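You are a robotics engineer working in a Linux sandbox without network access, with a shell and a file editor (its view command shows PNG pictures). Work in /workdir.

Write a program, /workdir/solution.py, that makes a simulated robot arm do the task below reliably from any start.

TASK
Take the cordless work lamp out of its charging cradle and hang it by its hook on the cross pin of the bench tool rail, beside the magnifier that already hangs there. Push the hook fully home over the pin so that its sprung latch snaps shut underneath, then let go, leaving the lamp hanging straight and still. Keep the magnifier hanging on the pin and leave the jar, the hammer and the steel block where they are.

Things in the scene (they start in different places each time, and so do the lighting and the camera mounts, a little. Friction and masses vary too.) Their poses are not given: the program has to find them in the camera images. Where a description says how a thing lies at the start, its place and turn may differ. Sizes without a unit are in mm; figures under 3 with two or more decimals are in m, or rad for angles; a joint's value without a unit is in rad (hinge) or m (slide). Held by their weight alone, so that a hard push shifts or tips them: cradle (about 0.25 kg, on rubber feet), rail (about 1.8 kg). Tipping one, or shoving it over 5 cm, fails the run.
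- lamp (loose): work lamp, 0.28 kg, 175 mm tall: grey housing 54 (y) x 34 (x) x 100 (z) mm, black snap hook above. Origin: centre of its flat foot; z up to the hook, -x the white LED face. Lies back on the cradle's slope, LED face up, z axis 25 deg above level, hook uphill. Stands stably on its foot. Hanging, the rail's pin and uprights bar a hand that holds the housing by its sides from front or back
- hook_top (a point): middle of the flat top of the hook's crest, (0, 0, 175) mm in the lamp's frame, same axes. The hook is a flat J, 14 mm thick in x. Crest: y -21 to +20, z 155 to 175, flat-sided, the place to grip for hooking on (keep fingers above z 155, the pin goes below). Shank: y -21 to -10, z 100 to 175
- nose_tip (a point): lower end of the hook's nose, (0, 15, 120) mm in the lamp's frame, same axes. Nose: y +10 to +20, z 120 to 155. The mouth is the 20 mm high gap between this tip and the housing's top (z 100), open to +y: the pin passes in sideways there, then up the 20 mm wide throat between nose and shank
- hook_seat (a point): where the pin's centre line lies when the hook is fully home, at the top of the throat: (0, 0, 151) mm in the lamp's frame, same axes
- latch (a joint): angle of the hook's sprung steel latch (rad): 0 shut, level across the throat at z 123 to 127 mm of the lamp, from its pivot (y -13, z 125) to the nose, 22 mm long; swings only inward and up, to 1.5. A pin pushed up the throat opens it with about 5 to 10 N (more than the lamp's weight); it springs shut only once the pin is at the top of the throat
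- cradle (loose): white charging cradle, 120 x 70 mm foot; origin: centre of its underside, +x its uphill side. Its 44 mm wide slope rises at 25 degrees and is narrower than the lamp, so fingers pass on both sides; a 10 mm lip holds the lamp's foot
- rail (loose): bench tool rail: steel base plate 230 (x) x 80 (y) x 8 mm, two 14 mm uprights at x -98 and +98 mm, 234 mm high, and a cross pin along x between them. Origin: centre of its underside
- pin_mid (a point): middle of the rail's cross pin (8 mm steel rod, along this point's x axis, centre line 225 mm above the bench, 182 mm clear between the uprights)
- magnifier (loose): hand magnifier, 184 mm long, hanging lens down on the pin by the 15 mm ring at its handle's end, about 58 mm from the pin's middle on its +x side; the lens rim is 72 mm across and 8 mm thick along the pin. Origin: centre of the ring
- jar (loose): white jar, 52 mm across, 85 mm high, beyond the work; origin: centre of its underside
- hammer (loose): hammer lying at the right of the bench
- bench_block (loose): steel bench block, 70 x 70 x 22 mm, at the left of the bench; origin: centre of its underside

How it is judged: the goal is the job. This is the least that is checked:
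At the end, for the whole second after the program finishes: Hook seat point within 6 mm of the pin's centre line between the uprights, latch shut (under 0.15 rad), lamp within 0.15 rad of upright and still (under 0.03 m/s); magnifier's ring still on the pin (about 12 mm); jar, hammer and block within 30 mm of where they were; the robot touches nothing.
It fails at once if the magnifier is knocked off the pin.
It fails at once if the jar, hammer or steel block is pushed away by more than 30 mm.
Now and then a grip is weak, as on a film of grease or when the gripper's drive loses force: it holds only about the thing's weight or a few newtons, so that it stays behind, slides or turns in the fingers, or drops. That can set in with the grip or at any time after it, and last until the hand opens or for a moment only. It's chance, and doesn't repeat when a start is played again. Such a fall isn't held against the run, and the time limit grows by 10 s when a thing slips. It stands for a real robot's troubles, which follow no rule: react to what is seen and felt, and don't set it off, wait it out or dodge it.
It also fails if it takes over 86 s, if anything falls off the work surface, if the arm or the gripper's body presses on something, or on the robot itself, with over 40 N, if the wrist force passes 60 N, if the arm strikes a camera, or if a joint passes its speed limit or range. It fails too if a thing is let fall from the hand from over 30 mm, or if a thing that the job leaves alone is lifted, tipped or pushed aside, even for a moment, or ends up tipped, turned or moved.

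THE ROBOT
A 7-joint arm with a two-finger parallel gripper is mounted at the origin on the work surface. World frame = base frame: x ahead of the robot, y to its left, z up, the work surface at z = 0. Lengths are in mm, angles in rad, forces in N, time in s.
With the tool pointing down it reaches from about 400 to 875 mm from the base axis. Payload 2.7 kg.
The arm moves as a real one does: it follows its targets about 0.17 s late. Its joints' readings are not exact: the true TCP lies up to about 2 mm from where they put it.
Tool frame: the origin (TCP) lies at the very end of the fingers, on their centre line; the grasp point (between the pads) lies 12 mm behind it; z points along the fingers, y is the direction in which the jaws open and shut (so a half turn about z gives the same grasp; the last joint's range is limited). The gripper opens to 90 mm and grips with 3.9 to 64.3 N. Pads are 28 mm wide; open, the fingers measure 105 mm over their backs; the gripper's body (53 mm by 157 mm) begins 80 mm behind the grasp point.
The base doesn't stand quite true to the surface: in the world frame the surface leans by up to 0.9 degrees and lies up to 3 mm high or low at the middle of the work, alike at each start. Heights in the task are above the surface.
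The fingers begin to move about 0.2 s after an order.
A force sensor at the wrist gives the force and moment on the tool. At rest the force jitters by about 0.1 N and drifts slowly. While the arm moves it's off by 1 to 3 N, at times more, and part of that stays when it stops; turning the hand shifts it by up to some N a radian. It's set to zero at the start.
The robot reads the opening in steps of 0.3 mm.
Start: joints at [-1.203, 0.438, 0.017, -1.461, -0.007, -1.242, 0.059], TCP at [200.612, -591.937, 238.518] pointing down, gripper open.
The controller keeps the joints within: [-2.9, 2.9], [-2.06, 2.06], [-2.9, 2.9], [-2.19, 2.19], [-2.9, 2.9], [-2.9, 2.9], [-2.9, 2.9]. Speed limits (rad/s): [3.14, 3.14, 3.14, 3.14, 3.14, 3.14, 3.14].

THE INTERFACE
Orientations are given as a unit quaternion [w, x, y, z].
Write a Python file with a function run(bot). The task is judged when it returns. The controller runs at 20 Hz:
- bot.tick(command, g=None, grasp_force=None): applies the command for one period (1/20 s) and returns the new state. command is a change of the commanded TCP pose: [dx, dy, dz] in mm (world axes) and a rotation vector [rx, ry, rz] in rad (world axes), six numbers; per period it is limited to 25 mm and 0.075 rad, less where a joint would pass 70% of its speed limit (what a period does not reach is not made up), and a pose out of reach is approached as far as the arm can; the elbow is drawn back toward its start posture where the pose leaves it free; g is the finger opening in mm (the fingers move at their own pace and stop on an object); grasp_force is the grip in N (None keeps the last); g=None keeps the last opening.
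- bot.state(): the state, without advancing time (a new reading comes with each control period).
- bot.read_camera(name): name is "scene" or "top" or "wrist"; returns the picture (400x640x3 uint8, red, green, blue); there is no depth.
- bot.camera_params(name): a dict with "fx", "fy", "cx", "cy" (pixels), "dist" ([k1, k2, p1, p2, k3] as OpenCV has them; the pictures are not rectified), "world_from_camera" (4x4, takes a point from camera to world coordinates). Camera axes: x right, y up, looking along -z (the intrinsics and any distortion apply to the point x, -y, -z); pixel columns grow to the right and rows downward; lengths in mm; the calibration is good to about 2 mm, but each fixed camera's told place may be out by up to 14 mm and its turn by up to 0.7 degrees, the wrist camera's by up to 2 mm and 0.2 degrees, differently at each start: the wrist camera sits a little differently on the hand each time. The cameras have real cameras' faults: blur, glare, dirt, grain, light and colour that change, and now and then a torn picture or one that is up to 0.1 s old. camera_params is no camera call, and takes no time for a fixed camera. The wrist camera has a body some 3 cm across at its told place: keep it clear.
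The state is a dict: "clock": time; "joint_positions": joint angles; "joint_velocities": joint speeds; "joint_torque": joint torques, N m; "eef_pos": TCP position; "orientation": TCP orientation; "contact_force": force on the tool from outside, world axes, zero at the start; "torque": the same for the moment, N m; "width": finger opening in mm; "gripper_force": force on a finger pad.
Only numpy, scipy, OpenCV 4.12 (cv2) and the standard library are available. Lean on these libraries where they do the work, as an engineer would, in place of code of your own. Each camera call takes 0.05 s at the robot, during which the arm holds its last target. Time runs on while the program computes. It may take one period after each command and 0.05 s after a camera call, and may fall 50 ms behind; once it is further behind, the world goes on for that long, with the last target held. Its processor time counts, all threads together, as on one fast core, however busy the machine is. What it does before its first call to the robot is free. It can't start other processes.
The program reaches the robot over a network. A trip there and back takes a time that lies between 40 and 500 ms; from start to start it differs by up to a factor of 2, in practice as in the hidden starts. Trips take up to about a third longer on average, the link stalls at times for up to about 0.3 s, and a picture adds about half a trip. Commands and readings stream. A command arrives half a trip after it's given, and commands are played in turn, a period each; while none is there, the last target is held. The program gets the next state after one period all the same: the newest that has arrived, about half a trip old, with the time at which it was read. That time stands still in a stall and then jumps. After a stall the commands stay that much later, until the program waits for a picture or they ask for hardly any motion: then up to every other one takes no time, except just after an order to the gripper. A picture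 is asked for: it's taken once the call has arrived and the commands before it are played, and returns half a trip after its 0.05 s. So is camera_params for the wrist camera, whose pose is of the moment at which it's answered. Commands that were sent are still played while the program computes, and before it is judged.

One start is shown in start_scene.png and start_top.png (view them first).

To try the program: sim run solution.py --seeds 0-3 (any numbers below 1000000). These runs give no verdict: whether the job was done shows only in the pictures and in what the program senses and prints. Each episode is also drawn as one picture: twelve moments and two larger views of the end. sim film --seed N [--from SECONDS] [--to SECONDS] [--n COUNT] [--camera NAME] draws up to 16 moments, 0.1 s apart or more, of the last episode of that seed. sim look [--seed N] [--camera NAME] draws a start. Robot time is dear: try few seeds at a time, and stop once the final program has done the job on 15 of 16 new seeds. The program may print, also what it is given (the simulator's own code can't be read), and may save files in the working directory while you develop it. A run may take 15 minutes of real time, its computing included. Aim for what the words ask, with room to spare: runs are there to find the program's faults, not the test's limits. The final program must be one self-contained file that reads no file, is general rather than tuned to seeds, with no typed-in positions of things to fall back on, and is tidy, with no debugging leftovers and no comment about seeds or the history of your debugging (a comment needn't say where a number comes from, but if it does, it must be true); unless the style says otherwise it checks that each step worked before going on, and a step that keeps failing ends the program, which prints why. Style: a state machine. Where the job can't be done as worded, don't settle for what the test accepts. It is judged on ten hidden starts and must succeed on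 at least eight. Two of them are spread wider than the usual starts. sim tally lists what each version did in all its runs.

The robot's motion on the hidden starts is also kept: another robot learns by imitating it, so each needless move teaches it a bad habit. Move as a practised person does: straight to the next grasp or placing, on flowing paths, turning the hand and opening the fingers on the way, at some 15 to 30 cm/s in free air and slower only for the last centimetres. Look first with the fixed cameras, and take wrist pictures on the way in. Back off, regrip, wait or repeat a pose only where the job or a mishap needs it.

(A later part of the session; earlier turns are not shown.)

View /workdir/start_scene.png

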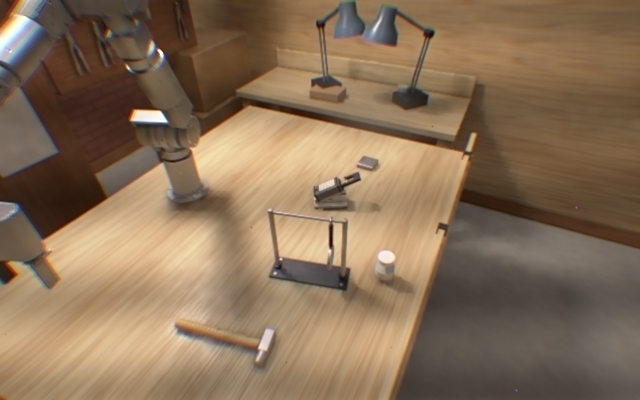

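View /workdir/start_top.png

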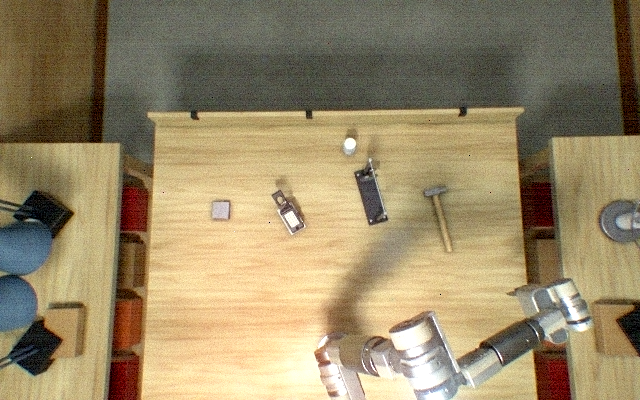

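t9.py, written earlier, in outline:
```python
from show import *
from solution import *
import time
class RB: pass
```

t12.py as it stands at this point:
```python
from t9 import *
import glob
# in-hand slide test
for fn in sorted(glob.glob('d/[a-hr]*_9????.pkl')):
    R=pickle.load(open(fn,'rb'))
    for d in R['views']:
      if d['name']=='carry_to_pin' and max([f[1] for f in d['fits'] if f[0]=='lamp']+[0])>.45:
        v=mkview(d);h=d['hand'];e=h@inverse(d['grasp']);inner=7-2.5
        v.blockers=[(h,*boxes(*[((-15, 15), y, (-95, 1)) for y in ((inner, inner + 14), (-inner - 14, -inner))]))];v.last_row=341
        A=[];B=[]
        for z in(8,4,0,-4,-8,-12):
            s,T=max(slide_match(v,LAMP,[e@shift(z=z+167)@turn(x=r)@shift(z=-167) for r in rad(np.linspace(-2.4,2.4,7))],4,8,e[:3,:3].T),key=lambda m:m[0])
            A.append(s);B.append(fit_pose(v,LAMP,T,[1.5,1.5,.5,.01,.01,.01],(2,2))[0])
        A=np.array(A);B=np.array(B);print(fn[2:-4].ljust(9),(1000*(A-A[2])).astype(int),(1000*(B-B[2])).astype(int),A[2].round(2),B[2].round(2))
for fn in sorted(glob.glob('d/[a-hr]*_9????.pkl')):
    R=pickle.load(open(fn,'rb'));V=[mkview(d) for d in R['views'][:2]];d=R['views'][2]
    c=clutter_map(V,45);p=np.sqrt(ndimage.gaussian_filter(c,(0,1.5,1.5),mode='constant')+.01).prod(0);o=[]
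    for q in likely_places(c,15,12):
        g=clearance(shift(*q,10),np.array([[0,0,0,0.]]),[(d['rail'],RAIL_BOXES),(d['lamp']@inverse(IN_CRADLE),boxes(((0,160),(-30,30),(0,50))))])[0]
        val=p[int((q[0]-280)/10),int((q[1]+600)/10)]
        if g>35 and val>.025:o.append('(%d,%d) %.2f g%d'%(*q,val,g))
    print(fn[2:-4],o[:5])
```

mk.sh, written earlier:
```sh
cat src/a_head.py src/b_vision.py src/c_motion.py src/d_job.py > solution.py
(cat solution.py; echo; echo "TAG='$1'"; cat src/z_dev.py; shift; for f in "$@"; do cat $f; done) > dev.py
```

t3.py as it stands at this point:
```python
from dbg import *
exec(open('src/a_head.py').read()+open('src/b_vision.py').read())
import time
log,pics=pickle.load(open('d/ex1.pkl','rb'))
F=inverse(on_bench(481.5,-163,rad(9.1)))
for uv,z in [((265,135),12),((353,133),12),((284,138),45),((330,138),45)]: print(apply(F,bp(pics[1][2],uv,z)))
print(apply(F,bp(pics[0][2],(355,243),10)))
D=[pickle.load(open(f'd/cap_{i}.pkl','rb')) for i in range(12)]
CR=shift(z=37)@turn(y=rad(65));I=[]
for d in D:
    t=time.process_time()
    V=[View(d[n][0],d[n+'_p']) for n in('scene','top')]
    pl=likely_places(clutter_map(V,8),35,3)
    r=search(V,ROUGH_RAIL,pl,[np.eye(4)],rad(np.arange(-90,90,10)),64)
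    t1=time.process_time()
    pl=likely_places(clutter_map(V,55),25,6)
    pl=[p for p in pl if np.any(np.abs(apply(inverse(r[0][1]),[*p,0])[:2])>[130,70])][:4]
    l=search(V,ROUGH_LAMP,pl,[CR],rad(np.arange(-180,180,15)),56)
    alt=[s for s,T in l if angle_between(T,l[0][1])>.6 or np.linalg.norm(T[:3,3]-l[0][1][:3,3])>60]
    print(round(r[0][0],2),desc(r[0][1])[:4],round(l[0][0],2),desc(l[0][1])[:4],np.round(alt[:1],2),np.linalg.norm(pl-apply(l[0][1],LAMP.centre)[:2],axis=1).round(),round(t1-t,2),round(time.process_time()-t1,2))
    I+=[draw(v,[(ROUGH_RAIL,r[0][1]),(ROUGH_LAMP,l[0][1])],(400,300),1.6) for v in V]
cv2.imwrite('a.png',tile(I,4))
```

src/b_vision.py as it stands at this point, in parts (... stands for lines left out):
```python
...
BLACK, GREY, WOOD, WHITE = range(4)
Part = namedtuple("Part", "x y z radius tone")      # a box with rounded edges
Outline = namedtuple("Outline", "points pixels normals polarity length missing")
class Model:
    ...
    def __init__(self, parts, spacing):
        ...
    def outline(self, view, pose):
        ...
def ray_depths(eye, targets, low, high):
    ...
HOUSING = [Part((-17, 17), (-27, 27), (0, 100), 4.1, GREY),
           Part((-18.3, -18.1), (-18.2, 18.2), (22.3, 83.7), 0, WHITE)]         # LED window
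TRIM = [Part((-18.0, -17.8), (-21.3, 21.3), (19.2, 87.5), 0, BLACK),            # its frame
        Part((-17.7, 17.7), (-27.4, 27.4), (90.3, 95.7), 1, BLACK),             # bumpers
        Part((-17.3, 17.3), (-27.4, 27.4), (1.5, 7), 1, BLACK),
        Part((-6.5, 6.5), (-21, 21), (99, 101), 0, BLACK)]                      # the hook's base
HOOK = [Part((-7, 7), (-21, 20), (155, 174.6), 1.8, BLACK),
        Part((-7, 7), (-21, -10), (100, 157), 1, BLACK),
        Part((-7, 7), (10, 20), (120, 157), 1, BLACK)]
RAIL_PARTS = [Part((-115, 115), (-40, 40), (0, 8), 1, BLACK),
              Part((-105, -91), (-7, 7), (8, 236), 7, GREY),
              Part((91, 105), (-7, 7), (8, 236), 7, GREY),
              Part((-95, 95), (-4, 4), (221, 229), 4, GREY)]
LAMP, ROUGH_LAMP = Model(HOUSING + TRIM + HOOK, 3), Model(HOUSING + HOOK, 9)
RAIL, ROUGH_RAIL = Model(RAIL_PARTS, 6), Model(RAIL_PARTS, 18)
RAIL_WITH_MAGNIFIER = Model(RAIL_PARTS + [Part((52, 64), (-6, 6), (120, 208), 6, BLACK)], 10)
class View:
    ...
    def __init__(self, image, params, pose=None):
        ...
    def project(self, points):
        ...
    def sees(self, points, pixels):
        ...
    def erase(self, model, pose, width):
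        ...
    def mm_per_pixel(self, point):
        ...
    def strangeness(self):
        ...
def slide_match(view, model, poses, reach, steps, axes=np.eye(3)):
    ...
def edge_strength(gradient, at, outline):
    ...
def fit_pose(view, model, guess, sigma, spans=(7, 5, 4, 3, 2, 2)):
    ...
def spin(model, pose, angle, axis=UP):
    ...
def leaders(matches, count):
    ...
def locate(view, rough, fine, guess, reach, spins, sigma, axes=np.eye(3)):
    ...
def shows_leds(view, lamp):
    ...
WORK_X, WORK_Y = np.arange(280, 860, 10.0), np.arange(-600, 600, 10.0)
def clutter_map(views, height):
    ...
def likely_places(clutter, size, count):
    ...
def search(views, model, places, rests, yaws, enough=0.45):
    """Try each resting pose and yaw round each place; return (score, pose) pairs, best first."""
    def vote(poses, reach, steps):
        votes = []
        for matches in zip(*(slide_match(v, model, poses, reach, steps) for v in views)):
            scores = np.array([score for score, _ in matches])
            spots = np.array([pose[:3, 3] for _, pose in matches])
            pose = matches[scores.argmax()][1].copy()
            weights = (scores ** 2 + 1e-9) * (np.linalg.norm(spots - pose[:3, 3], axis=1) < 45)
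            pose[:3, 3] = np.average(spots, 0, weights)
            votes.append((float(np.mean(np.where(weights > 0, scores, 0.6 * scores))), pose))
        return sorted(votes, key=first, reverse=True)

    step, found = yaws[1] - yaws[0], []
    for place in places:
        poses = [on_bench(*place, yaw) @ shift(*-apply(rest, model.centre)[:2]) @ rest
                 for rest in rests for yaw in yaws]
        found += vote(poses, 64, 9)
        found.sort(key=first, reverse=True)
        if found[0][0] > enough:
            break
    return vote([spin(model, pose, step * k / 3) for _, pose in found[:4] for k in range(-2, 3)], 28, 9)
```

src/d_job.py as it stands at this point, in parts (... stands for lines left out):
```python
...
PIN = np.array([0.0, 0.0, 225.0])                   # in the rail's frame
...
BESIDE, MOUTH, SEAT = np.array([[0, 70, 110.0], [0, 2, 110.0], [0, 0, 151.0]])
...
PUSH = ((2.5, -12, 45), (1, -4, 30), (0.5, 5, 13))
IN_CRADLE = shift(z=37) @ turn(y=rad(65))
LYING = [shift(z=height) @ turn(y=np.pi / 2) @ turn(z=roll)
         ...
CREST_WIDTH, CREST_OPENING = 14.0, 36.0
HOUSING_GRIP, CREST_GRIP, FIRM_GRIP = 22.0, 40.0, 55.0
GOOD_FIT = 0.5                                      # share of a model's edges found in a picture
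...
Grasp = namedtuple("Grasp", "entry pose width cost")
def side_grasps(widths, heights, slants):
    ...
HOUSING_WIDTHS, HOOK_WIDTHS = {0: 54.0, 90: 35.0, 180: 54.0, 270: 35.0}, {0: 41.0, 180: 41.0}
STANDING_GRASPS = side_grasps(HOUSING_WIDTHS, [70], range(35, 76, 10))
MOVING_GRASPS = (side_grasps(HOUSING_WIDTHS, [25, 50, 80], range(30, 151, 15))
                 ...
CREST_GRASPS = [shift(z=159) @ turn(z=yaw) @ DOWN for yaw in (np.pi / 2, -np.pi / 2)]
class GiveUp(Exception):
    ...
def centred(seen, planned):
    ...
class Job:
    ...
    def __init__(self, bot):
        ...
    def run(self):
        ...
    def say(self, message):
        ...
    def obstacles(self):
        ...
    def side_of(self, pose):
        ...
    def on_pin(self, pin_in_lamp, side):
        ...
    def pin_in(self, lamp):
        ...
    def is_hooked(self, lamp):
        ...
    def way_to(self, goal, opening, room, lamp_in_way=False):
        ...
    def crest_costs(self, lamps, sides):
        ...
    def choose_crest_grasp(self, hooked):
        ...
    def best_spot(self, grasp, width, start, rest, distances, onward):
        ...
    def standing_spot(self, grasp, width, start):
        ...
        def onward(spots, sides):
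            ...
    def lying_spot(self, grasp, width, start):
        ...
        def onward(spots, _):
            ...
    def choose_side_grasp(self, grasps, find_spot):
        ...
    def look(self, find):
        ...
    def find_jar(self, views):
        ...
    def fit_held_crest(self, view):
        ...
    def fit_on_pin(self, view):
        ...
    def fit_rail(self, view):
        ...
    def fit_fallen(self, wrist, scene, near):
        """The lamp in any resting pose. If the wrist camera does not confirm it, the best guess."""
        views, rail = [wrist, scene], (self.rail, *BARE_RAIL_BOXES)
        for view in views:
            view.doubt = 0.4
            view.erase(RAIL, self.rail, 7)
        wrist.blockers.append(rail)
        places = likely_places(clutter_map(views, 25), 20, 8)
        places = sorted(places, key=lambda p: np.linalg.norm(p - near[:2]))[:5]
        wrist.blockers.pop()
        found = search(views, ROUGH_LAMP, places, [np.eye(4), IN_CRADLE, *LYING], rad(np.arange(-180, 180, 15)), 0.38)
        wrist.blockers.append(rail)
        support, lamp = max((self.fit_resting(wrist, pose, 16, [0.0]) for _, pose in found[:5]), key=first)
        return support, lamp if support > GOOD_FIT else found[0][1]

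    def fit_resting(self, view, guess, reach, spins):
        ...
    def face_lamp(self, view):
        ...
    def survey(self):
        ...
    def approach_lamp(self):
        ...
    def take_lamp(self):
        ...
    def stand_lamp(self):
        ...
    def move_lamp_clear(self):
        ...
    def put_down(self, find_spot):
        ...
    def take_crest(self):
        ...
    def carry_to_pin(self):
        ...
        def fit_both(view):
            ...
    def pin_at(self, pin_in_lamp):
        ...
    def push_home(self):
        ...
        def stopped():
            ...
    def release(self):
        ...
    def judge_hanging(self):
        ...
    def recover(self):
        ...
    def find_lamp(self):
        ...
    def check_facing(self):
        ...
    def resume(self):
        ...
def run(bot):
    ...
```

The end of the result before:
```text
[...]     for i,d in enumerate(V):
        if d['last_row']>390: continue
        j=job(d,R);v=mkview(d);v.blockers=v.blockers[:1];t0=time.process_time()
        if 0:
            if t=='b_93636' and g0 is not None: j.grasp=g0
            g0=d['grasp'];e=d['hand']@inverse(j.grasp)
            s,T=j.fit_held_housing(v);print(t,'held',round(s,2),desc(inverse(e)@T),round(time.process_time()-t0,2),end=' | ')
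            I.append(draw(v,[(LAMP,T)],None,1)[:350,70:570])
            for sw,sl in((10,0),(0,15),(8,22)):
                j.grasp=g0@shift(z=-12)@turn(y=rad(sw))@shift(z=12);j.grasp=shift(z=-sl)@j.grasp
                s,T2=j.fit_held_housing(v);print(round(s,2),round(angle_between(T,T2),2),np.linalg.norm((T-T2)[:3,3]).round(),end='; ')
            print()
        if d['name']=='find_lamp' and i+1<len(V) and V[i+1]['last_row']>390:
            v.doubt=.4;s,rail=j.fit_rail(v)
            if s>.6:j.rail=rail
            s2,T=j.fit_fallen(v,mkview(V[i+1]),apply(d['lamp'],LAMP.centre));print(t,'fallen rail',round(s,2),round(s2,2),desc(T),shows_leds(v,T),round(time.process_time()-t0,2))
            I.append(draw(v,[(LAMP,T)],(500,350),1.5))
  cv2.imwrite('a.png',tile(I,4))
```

```bash
cd /workdir && cat show.py | head -40; python3 t9.py i_94238; cat > t12.py <<'E'
from t9 import *
R=load('i_94238');V=R['views'];I=[]
for i,d in enumerate(V):
    if d['name']=='find_lamp' and d['last_row']<390 and i+1<len(V) and V[i+1]['last_row']>390:
        v=mkview(d);v.blockers=v.blockers[:1];j=job(d,R);v.doubt=.4
        s,rail=j.fit_rail(v)
        if s>.6:j.rail=rail
        sc=mkview(V[i+1]);views=[v,sc]
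        for w in views: w.doubt=.4;w.erase(RAIL,j.rail,7)
        v.blockers.append((j.rail,*BARE_RAIL_BOXES))
        pl=likely_places(clutter_map(views,25),20,8);print(pl.tolist(),apply(d['lamp'],LAMP.centre).round(),j.rail[:3,3].round())
        v.blockers.pop()
        for k,rest in enumerate([np.eye(4),IN_CRADLE,*LYING]):
            f=search(views,ROUGH_LAMP,[np.array([475,120.]),np.array([475,170.])],[rest],rad(np.arange(-180,180,15)),.9)
            s2,T=j.fit_resting(v,f[0][1],16,[0.])
            print(k,round(f[0][0],2),desc(f[0][1]),round(s2,2))
            I.append(draw(v,[(LAMP,T)],None,1))
        break
cv2.imwrite('a.png',tile(I,3))
E
python3 t12.py
```

View /workdir/a.png

```text
from dbg import *
import solution as S
def mkview(d):
    v=S.View(d['image'],d['params'],d['pose']);v.blockers=d['blockers'];v.last_row=d['last_row'];return v
def load(t): return pickle.load(open(f'd/{t}.pkl','rb'))
if __name__=='__main__':
  I=[]
  for t in sys.argv[1:]:
    R=load(t)
    for d in [d for d in R['views'][3:] if d['last_row']<390]:
        v=mkview(d);items=[]
        for k,m in(('lamp',S.LAMP),('rail',S.RAIL)):
            F=[f for f in d['fits'] if f[0]==k]
            if F:
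                f=max(F,key=lambda f:f[1]);items.append((m,f[2]));ref=d[k] if k=='rail' or d['name'] not in('stand_lamp','carry_to_pin') or d['grasp'] is None else d['hand']@np.linalg.inv(d['grasp'])
                print(t,d['name'],k,np.round([f[1] for f in F],2),desc(f[2]),'vs expected',desc(np.linalg.inv(ref)@f[2]))
        im=draw(v,items,None,2)[:700,140:1140];cv2.putText(im,'%s %.1f'%(d['name'],d['t']),(5,20),0,.7,(255,0,0),2);I.append(cv2.resize(im,None,fx=.5,fy=.5,interpolation=cv2.INTER_AREA))
  cv2.imwrite('a.png',tile(I,4))
i_94238 fallen rail 0.66 0.14 [596.3  54.4  18.  -10.  -90.    0. ] True 2.87
i_94238 fallen rail 0.78 0.28 [503.7 116.8   0.   25.    0.    0. ] None 2.85
i_94238 fallen rail 0.84 0.21 [ 512.1  101.8    0.  -155.     0.     0. ] None 2.73
i_94238 fallen rail 0.75 0.24 [507.  116.1   0.   20.    0.    0. ] None 2.86
i_94238 fallen rail 0.78 0.24 [503.9 122.9   0.   25.    0.    0. ] None 2.87
[[470.0, 180.0], [750.0, 20.0], [450.0, 20.0], [550.0, 490.0], [550.0, 20.0], [680.0, -430.0], [530.0, -290.0], [630.0, -180.0]] [465.  70. 205.] [467.  81.   1.]
0 0.32 [502.5 118.    0.   25.    0.    0. ] 0.29
1 0.22 [453.8  75.6  37.   75.   65.   -0. ] 0.24
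2 0.23 [441.8  72.3  17.   80.   90.    0. ] 0.28
3 0.27 [ 444.    44.1   18.  -100.   -90.     0. ] 0.33
4 0.26 [482.4 184.1  27.  -10.    0.   90. ] 0.4
5 0.25 [ 445.2  213.8   27.  -175.     0.   -90. ] 0.32
<sys>:0: UserWarning: Gimbal lock detected. Setting third angle to zero since it is not possible to uniquely determine all angles.
<sys>:0: UserWarning: Gimbal lock detected. Setting third angle to zero since it is not possible to uniquely determine all angles.
```

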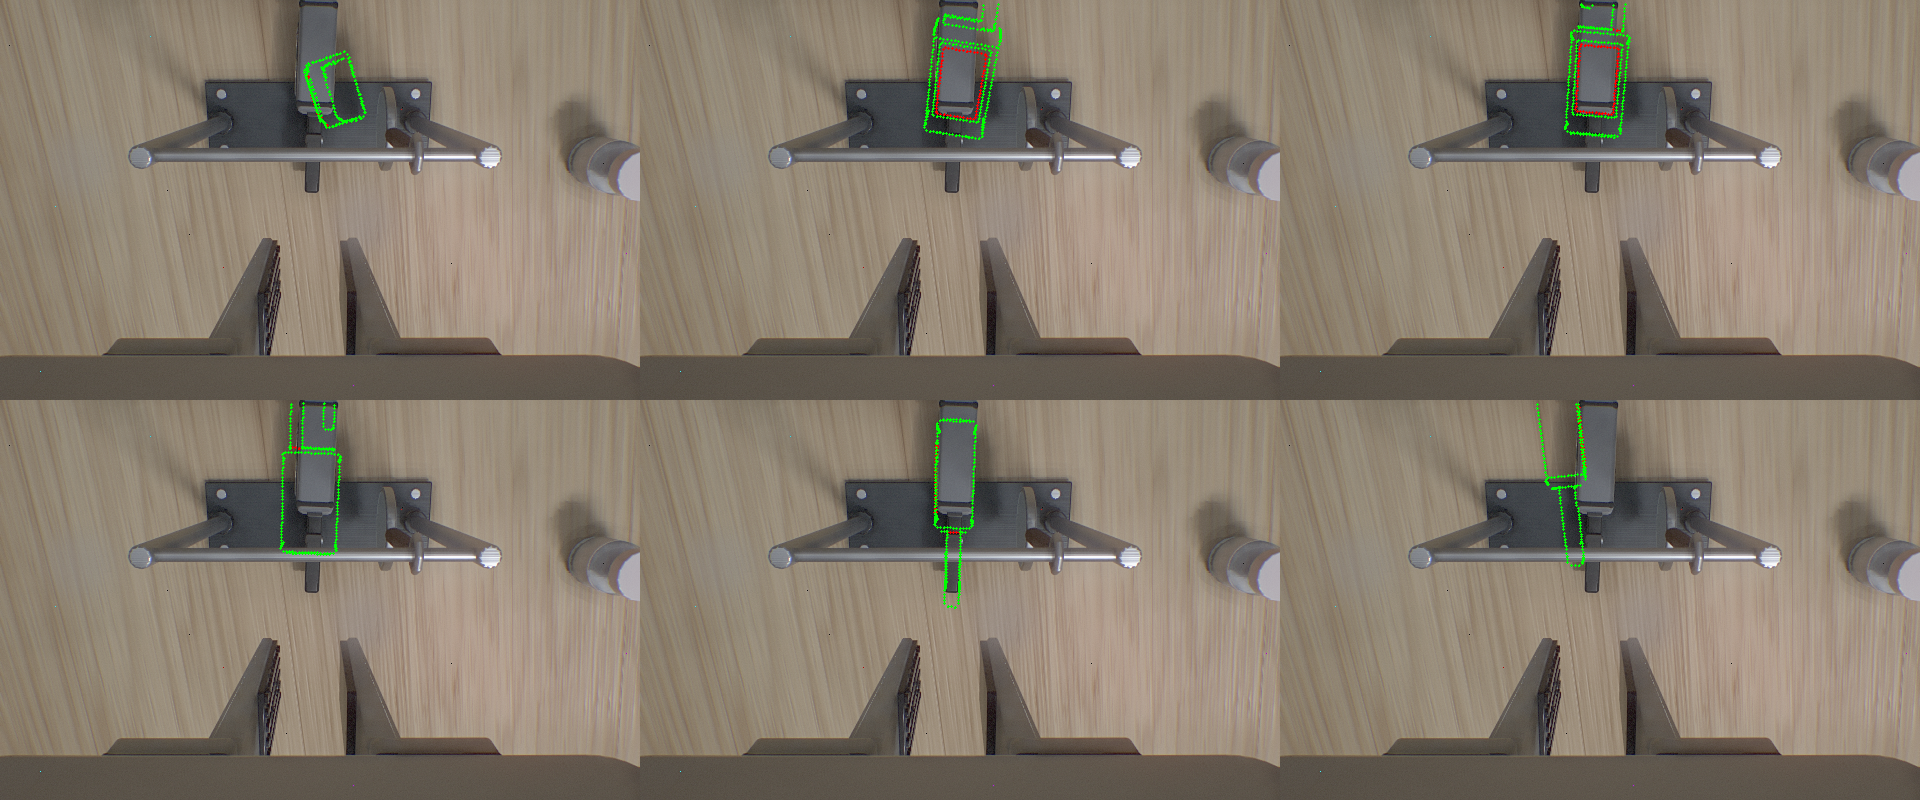

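```bash
cd /workdir && cp -r src src_bak1 && python3 - <<'E'
import re
p='src/b_vision.py';s=open(p).read()
old=s[s.index("    step, found = yaws[1] - yaws[0], []"):]
old=old[:old.index("28, 9)")+6]
new='''    step, found = yaws[1] - yaws[0], [[] for _ in rests]
    for place in places:
        for rest, votes in zip(rests, found):
            votes += vote([on_bench(*place, yaw) @ shift(*-apply(rest, model.centre)[:2]) @ rest for yaw in yaws], 64, 9)
        if max(score for votes in found for score, _ in votes) > enough:
            break
    finalists = [leaders(votes, 4 if len(rests) == 1 else 2) for votes in found]
    return sorted((vote([spin(model, pose, step * k / 3) for pose in poses for k in range(-2, 3)], 28, 9)[0]
                   for poses in finalists), key=first, reverse=True)'''
s=s.replace(old,new)
s=s.replace('"""Try each resting pose and yaw round each place; return (score, pose) pairs, best first."""','"""Try each yaw round each place; return the best (score, pose) of each resting pose, best first."""')
open(p,'w').write(s)
p='src/d_job.py';s=open(p).read()
s=s.replace("for _, pose in found[:5]), key=first)\n        return support, lamp if support > GOOD_FIT else found[0][1]","for _, pose in found), key=first)\n        return support, lamp if support > GOOD_FIT - 0.15 else found[0][1]")
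open(p,'w').write(s)
E
sh mk.sh x; python3 t9.py i_94238 a_96697 b_93636 c_96717 e_97397 g_93195 h_93505 2>/dev/null
```

View /workdir/a.png

```text
i_94238 fallen rail 0.66 0.26 [ 517.5   97.2    0.  -155.     0.     0. ] None 3.32
i_94238 fallen rail 0.78 0.28 [503.7 116.8   0.   25.    0.    0. ] None 3.25
i_94238 fallen rail 0.84 0.18 [ 512.1  101.8    0.  -155.     0.     0. ] None 3.17
i_94238 fallen rail 0.75 0.24 [507.  116.1   0.   20.    0.    0. ] None 3.17
i_94238 fallen rail 0.78 0.27 [503.9 122.9   0.   25.    0.    0. ] None 3.06
a_96697 fallen rail 0.17 0.74 [ 434.5 -263.7   35.1   10.7   64.4    0.7] True 1.36
b_93636 fallen rail 0.0 0.57 [469.5  -4.3  27.3  -3.7  -0.4  90. ] None 2.18
b_93636 fallen rail 0.46 0.73 [465.4  -3.4  26.5  -3.8   0.2  90. ] False 1.26
c_96717 fallen rail 0.67 0.74 [521.7  81.4   0.5 -21.   -0.5   0.5] None 1.26
e_97397 fallen rail 0.3 0.72 [580.3 -17.7  -0.   39.6   0.1   0.2] None 1.3
e_97397 fallen rail 0.79 0.59 [ 496.3   26.    26.8 -158.    -0.   -90. ] None 1.25
g_93195 fallen rail 0.83 0.53 [ 637.1 -234.9   18.3 -143.4  -89.9   22.8] None 1.2
h_93505 fallen rail 0.26 0.71 [ 584.7  -55.4   21.7   87.8   86.5 -132.8] True 3.04
```

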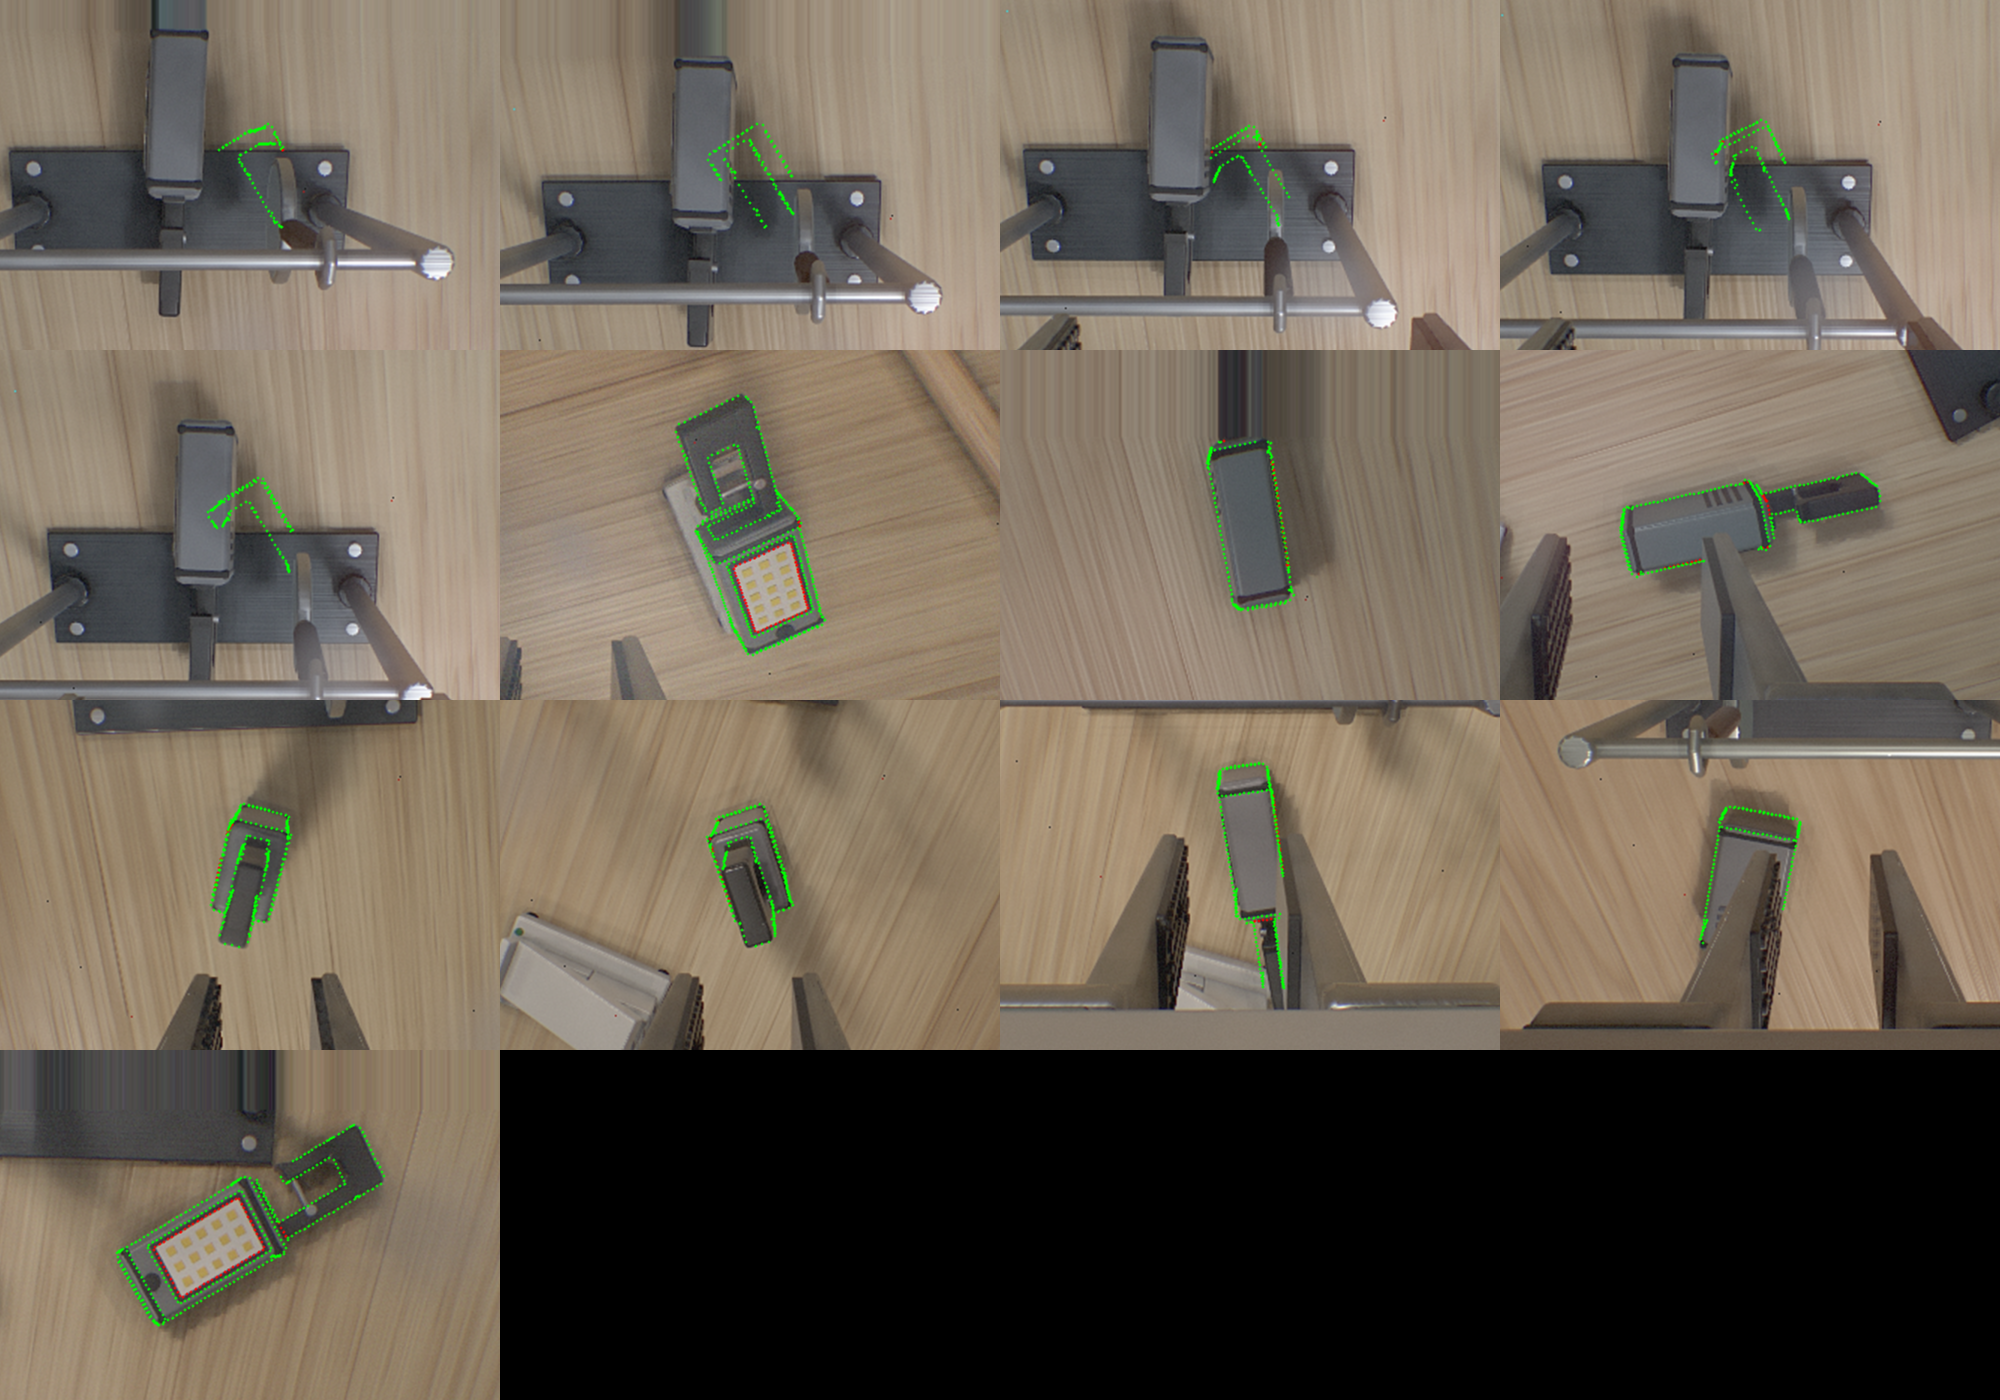

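```bash
cd /workdir && cat > t12.py <<'E'
from t9 import *
R=load('i_94238');V=R['views'];I=[];n=0
for i,d in enumerate(V):
    if d['name']=='find_lamp' and d['last_row']<390 and i+1<len(V) and V[i+1]['last_row']>390:
        n+=1
        if n not in(1,3): continue
        v=mkview(d);v.blockers=v.blockers[:1];j=job(d,R);v.doubt=.4
        s,rail=j.fit_rail(v)
        if s>.6:j.rail=rail
        sc=mkview(V[i+1]);views=[v,sc]
        for w in views: w.doubt=.4;w.erase(RAIL,j.rail,7)
        v.blockers.append((j.rail,*BARE_RAIL_BOXES))
        pl=likely_places(clutter_map(views,25),20,8);near=apply(d['lamp'],LAMP.centre)
        pl=sorted(pl, key=lambda p: np.linalg.norm(p - near[:2]))[:5];print(pl)
        v.blockers.pop()
        F=search(views,ROUGH_LAMP,pl,[np.eye(4),IN_CRADLE,*LYING],rad(np.arange(-180,180,15)),.38)
        F1=search(views[:1],ROUGH_LAMP,pl[:2],[np.eye(4),IN_CRADLE,*LYING],rad(np.arange(-180,180,15)),.38)
        T0=on_bench(480,200,0)@shift(z=27)@turn(z=rad(-10))@turn(x=rad(95))
        print('true',[slide_match(w,ROUGH_LAMP,[T0],20,9)[0][0] for w in views])
        v.blockers.append((j.rail,*BARE_RAIL_BOXES))
        for f in F+F1+[(0,T0)]:
            s2,T=j.fit_resting(v,f[1],16,[0.])
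            print(round(f[0],2),desc(f[1]),round(s2,2))
        I.append(draw(v,[(LAMP,T)],None,1));I.append(draw(sc,[(LAMP,T)],(640,400),3))
cv2.imwrite('a.png',tile(I,2))
E
python3 t12.py 2>/dev/null
```

View /workdir/a.png

```text
[array([450.,  20.]), array([550.,  20.]), array([470., 180.]), array([750.,  20.]), array([ 630., -180.])]
true [0.23541037104707352, 0.22425816394695022]
0.31 [ 517.5   97.2    0.  -155.     0.     0. ] 0.18
0.26 [596.   54.2  18.  -10.  -90.    0. ] 0.06
0.24 [ 597.1   44.4   27.  -100.     0.    90. ] 0.06
0.24 [ 407.1   77.4   27.  -105.     0.   -90. ] 0.13
0.23 [463.4 102.6  37.  -95.   65.    0. ] 0.22
0.22 [438.8  72.   17.   80.   90.    0. ] 0.26
0.27 [496.  22.  27.  -5.   0.  90.] 0.22
0.24 [ 482.5  185.5   17.  -100.    90.     0. ] 0.32
0.24 [395.1 -58.6   0.  175.    0.    0. ] 0.0
0.24 [533.9  69.3  18.   -5.  -90.    0. ] 0.0
0.21 [461.4 171.   37.  -85.   65.    0. ] 0.26
0.19 [ 403.9 -112.9   27.   -20.     0.   -90. ] 0.21
0 [480. 200.  27. -10.   0.  95.] 0.4
[array([450.,  30.]), array([530.,  20.]), array([470., 190.]), array([400., 320.]), array([750.,  20.])]
true [0.29346665474413275, 0.2290176213564389]
0.31 [ 512.1  101.8    0.  -155.     0.     0. ] 0.16
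0.29 [598.7  48.9  18.    0.  -90.    0. ] 0.15
0.25 [540.1  48.3  27.  -90.    0.   90. ] 0.18
0.24 [538.4  45.3  27.   90.    0.  -90. ] 0.11
0.24 [417.4  66.2  17.  -10.   90.    0. ] 0.12
0.22 [ 561.7   79.5   37.  -145.    65.    -0. ] 0.13
0.28 [ 481.6  185.3   17.  -100.    90.     0. ] 0.35
0.24 [ 487.2  196.5   37.  -100.    65.     0. ] 0.33
0.23 [ 482.3  186.8   27.  -165.     0.   -90. ] 0.27
0.21 [360.9  56.3  18.  170.  -90.    0. ] 0.17
0.11 [442.6  88.9  27.  -40.    0.   90. ] 0.06
0.1 [357.5   6.8   0.  145.    0.    0. ] 0.0
0 [480. 200.  27. -10.   0.  95.] 0.53
```

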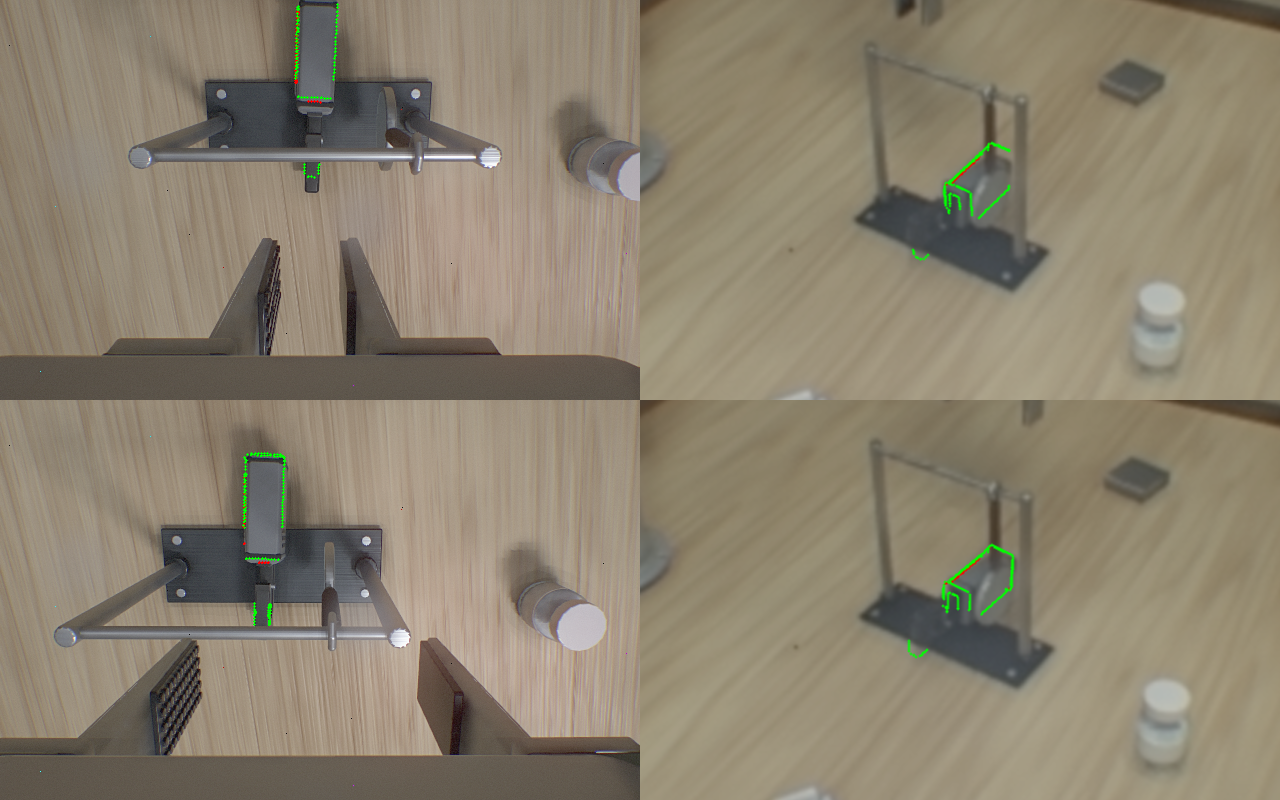

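```bash
cd /workdir && cp src_bak1/* src/ && sh mk.sh x && awk 'length>120' solution.py; python3 -m pyflakes solution.py 2>&1 | head; md5sum solution.py; time sim run solution.py --seeds 100-103
```

```text
ae6056969ca09b4c8dfab119dc839857  solution.py
seed 100: ran (21.57 s, 1.04 s of it while the program computed)
  peaks (forces smoothed over 0.04 s; joint_speed as a share of its limit): {'wrist_N': 15.97, 'joint_speed': 0.47}
  printed:
      0.0 s  survey
      0.4 s  approach_lamp
      3.7 s  take_lamp
      5.6 s  stand_lamp
      9.3 s  take_crest
     13.7 s  carry_to_pin
     15.8 s  push_home
     18.6 s  latch 7.0 N, snap felt, stop at 149.8 mm
     18.6 s  release
     20.2 s  the lamp hangs 1.5 mm from its seat and leans 0.03 rad
seed 101: ran (24.91 s, 0.89 s of it while the program computed)
  peaks (forces smoothed over 0.04 s; joint_speed as a share of its limit): {'wrist_N': 25.97, 'joint_speed': 0.48}
  printed:
      0.0 s  survey
      0.5 s  approach_lamp
      5.5 s  take_lamp
      7.5 s  stand_lamp
     11.9 s  take_crest
     16.3 s  carry_to_pin
     18.9 s  push_home
     21.8 s  latch 8.6 N, snap felt, stop at 153.0 mm
     21.8 s  release
     23.5 s  the lamp hangs 1.6 mm from its seat and leans 0.02 rad
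seed 102: ran (29.12 s, 1.47 s of it while the program computed)
  peaks (forces smoothed over 0.04 s; joint_speed as a share of its limit): {'wrist_N': 23.65, 'joint_speed': 0.37}
  printed:
      0.0 s  survey
      0.5 s  approach_lamp
      3.5 s  take_lamp
      5.5 s  stand_lamp
      6.5 s  the lamp slipped out of the fingers
      6.5 s  recover
      7.5 s  find_lamp
      9.8 s  take_lamp
     12.9 s  stand_lamp
     16.8 s  take_crest
     21.1 s  carry_to_pin
     23.3 s  push_home
     25.9 s  latch 8.7 N, snap felt, stop at 149.4 mm
     25.9 s  release
     27.7 s  the lamp hangs 1.7 mm from its seat and leans 0.03 rad
seed 103: ran (28.52 s, 1.24 s of it while the program computed)
  peaks (forces smoothed over 0.04 s; joint_speed as a share of its limit): {'wrist_N': 19.43, 'joint_speed': 0.48}
  printed:
      0.0 s  survey
      0.4 s  approach_lamp
      5.1 s  take_lamp
      7.3 s  stand_lamp
     11.3 s  take_crest
     15.8 s  carry_to_pin
     18.5 s  push_home
     20.5 s  latch 18.9 N, no snap felt, stop at 119.9 mm
     20.5 s  the pin has missed the throat
     21.7 s  carry_to_pin
     22.9 s  push_home
     25.5 s  latch 17.2 N, snap felt, stop at 148.5 mm
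     25.5 s  release
     27.1 s  the lamp hangs 1.3 mm from its seat and leans 0.02 rad
seed 100 drawn, picture: /workdir/pics/film_36_100.png
seed 101 drawn, picture: /workdir/pics/film_36_101.png
seed 102 drawn, picture: /workdir/pics/film_36_102.png
seed 103 drawn, picture: /workdir/pics/film_36_103.png
4 run

real	1m12.138s
user	0m0.024s
sys	0m0.012s
```

View /workdir/pics/film_36_103.png

View /workdir/pics/film_36_102.png

```bash
cd /workdir && sim film --seed 103 --from 17.5 --to 26.5 --n 16 --camera wrist
```

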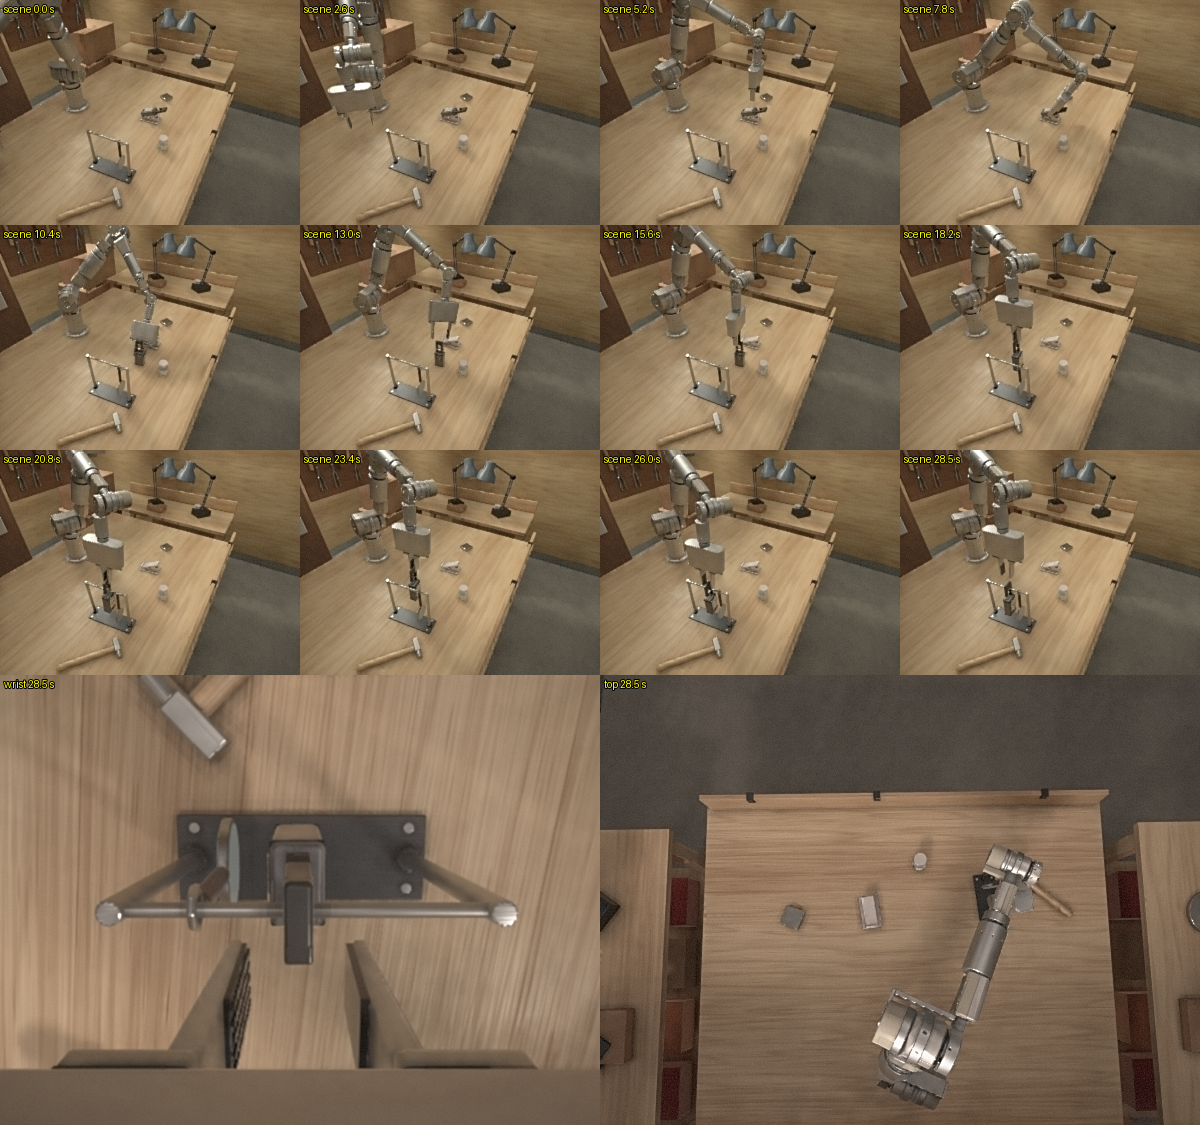

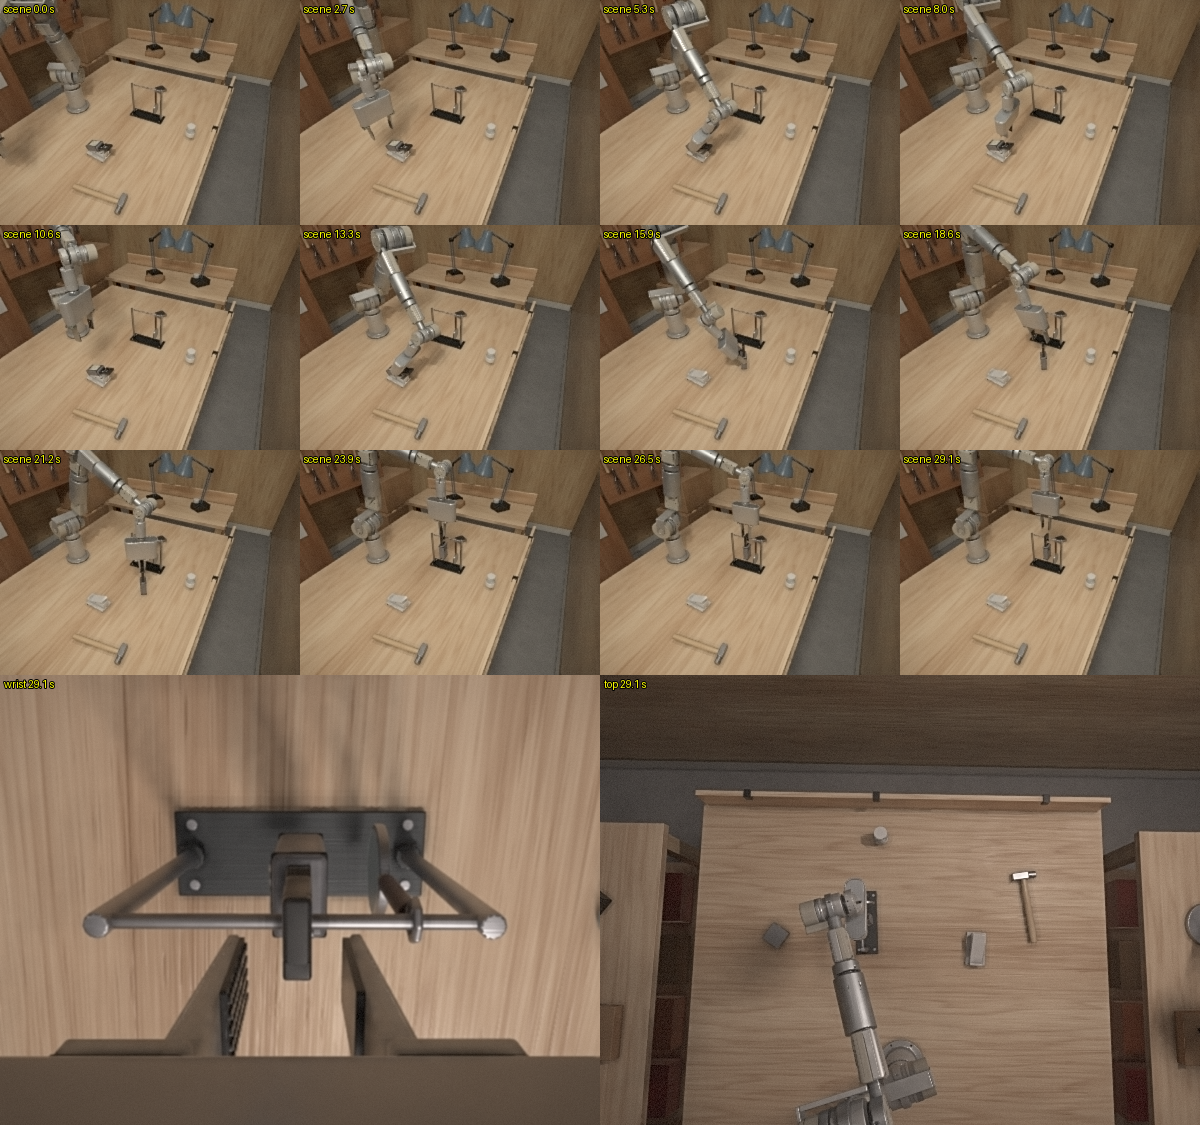

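```text
picture: /workdir/pics/part_0_103.png
```

View /workdir/pics/part_0_103.png

```bash
cd /workdir && cat src/z_dev.py lg.py; sh mk.sh j; sim run dev.py --seeds 103; ls -t d | head -2
```

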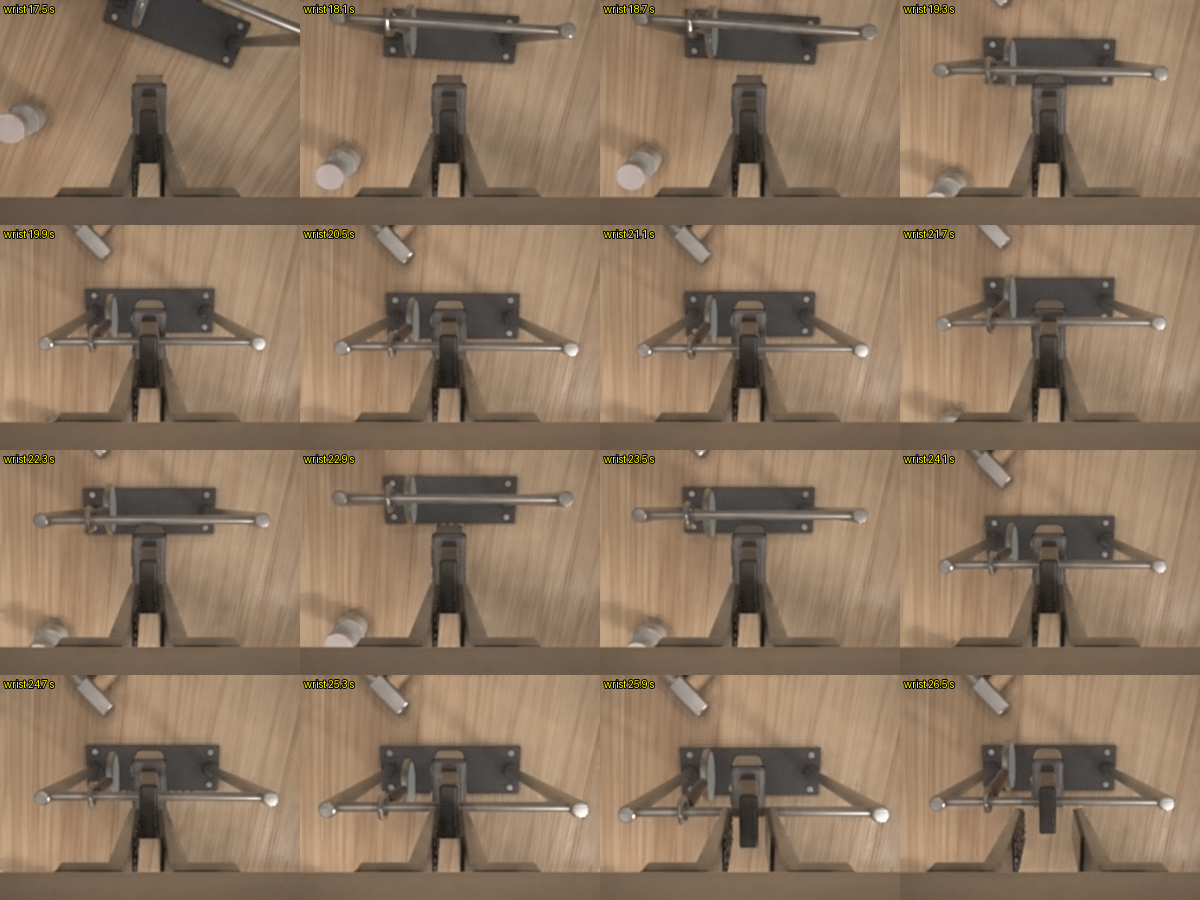

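```text


import pickle, os, time
_run=run
class Rec:
    def __init__(s,bot): s.b=bot;s.log=[];s.job=None;s.hook=None
    def __getattr__(s,n): return getattr(s.b,n)
    def tick(s,c,g=None,grasp_force=None):
        if s.hook: g,grasp_force=s.hook(s,g,grasp_force)
        st=s.b.tick(c,g=g,grasp_force=grasp_force);s.log.append((st,np.array(c),g,s.job.robot.target.copy(),s.name));return st
def run(bot):
    r=Rec(bot);views=[];fits=[];r.name=''
    G=globals()
    for fn in('locate','fit_pose'): G.setdefault('_'+fn,G[fn])
    job=Job(r);r.job=job
    if 'make_hook' in G: r.hook=make_hook(job)
    say=job.say
    def say2(m):
        if isinstance(m,str) and hasattr(job,m): r.name=m
        say(m)
    job.say=say2
    for nm in('wrist_view','fixed_view'):
        def w(*a,f=getattr(job.robot,nm),**k):
            v=f(*a,**k);views.append(dict(v=v,name=r.name,t=job.robot.state['clock'],hand=job.robot.hand,grasp=job.grasp,lamp=job.lamp,rail=job.rail,fits=[]));return v
        setattr(job.robot,nm,w)
    def fp(view,model,guess,*a,**k):
        o=_fit_pose(view,model,guess,*a,**k)
        for d in views:
            if d['v'] is view: d['fits'].append(('lamp' if model is LAMP else 'rail',o[0],o[1],guess))
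        return o
    G['fit_pose']=fp
    try:
        job.run()
        if 'after' in G: after(job,r)
    finally:
        for d in views:
            v=d.pop('v');d.update(image=v.image,params=v.params,pose=v.pose,blockers=v.blockers,last_row=v.last_row)
        tag='%s_%d'%(TAG,int(abs(views[0]['pose'][0,3])*100)%100000)
        pickle.dump(dict(log=r.log,views=views,cradle=job.cradle),open('d/%s.pkl'%tag,'wb'));print('saved',tag)
from show import *
R=load(sys.argv[1]);a,b=map(float,sys.argv[2:4]);st=int(sys.argv[4]) if len(sys.argv)>4 else 1
for s,c,g,T,n in R['log'][::st]:
    if a<=s['clock']<=b: print('%.2f %-12s'%(s['clock'],n),s['eef_pos'].round(1),T[:3,3].round(1),s['contact_force'].round(1),g,round(s['width'],1),round(s['gripper_force'],1))
seed 103: ran (60.83 s, 9.57 s of it while the program computed)
  peaks (forces smoothed over 0.04 s; joint_speed as a share of its limit): {'wrist_N': 21.51, 'joint_speed': 0.48}
  printed:
      0.0 s  survey
      0.3 s  approach_lamp
      4.9 s  take_lamp
      7.1 s  stand_lamp
     11.1 s  take_crest
     15.6 s  carry_to_pin
     18.1 s  push_home
     20.3 s  latch 19.6 N, no snap felt, stop at 122.5 mm
     20.3 s  release
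     22.8 s  find_lamp
     24.3 s  take_lamp
     28.3 s  stand_lamp
     32.4 s  take_crest
     36.6 s  carry_to_pin
     38.6 s  push_home
     40.5 s  latch 18.8 N, no snap felt, stop at 118.5 mm
     40.5 s  the pin has missed the throat
     41.6 s  carry_to_pin
     42.9 s  push_home
     44.8 s  latch 19.8 N, no snap felt, stop at 119.2 mm
     44.8 s  the pin has missed the throat
     45.0 s  the hook is caught on the pin
     45.0 s  recover
     46.5 s  find_lamp
     48.3 s  find_lamp
     51.4 s  find_lamp
     54.6 s  find_lamp
     57.8 s  giving up: find_lamp keeps failing
    saved j_96800
seed 103 drawn, picture: /workdir/pics/film_37_103.png
1 run
j_96800.pkl
i_94238.pkl
```

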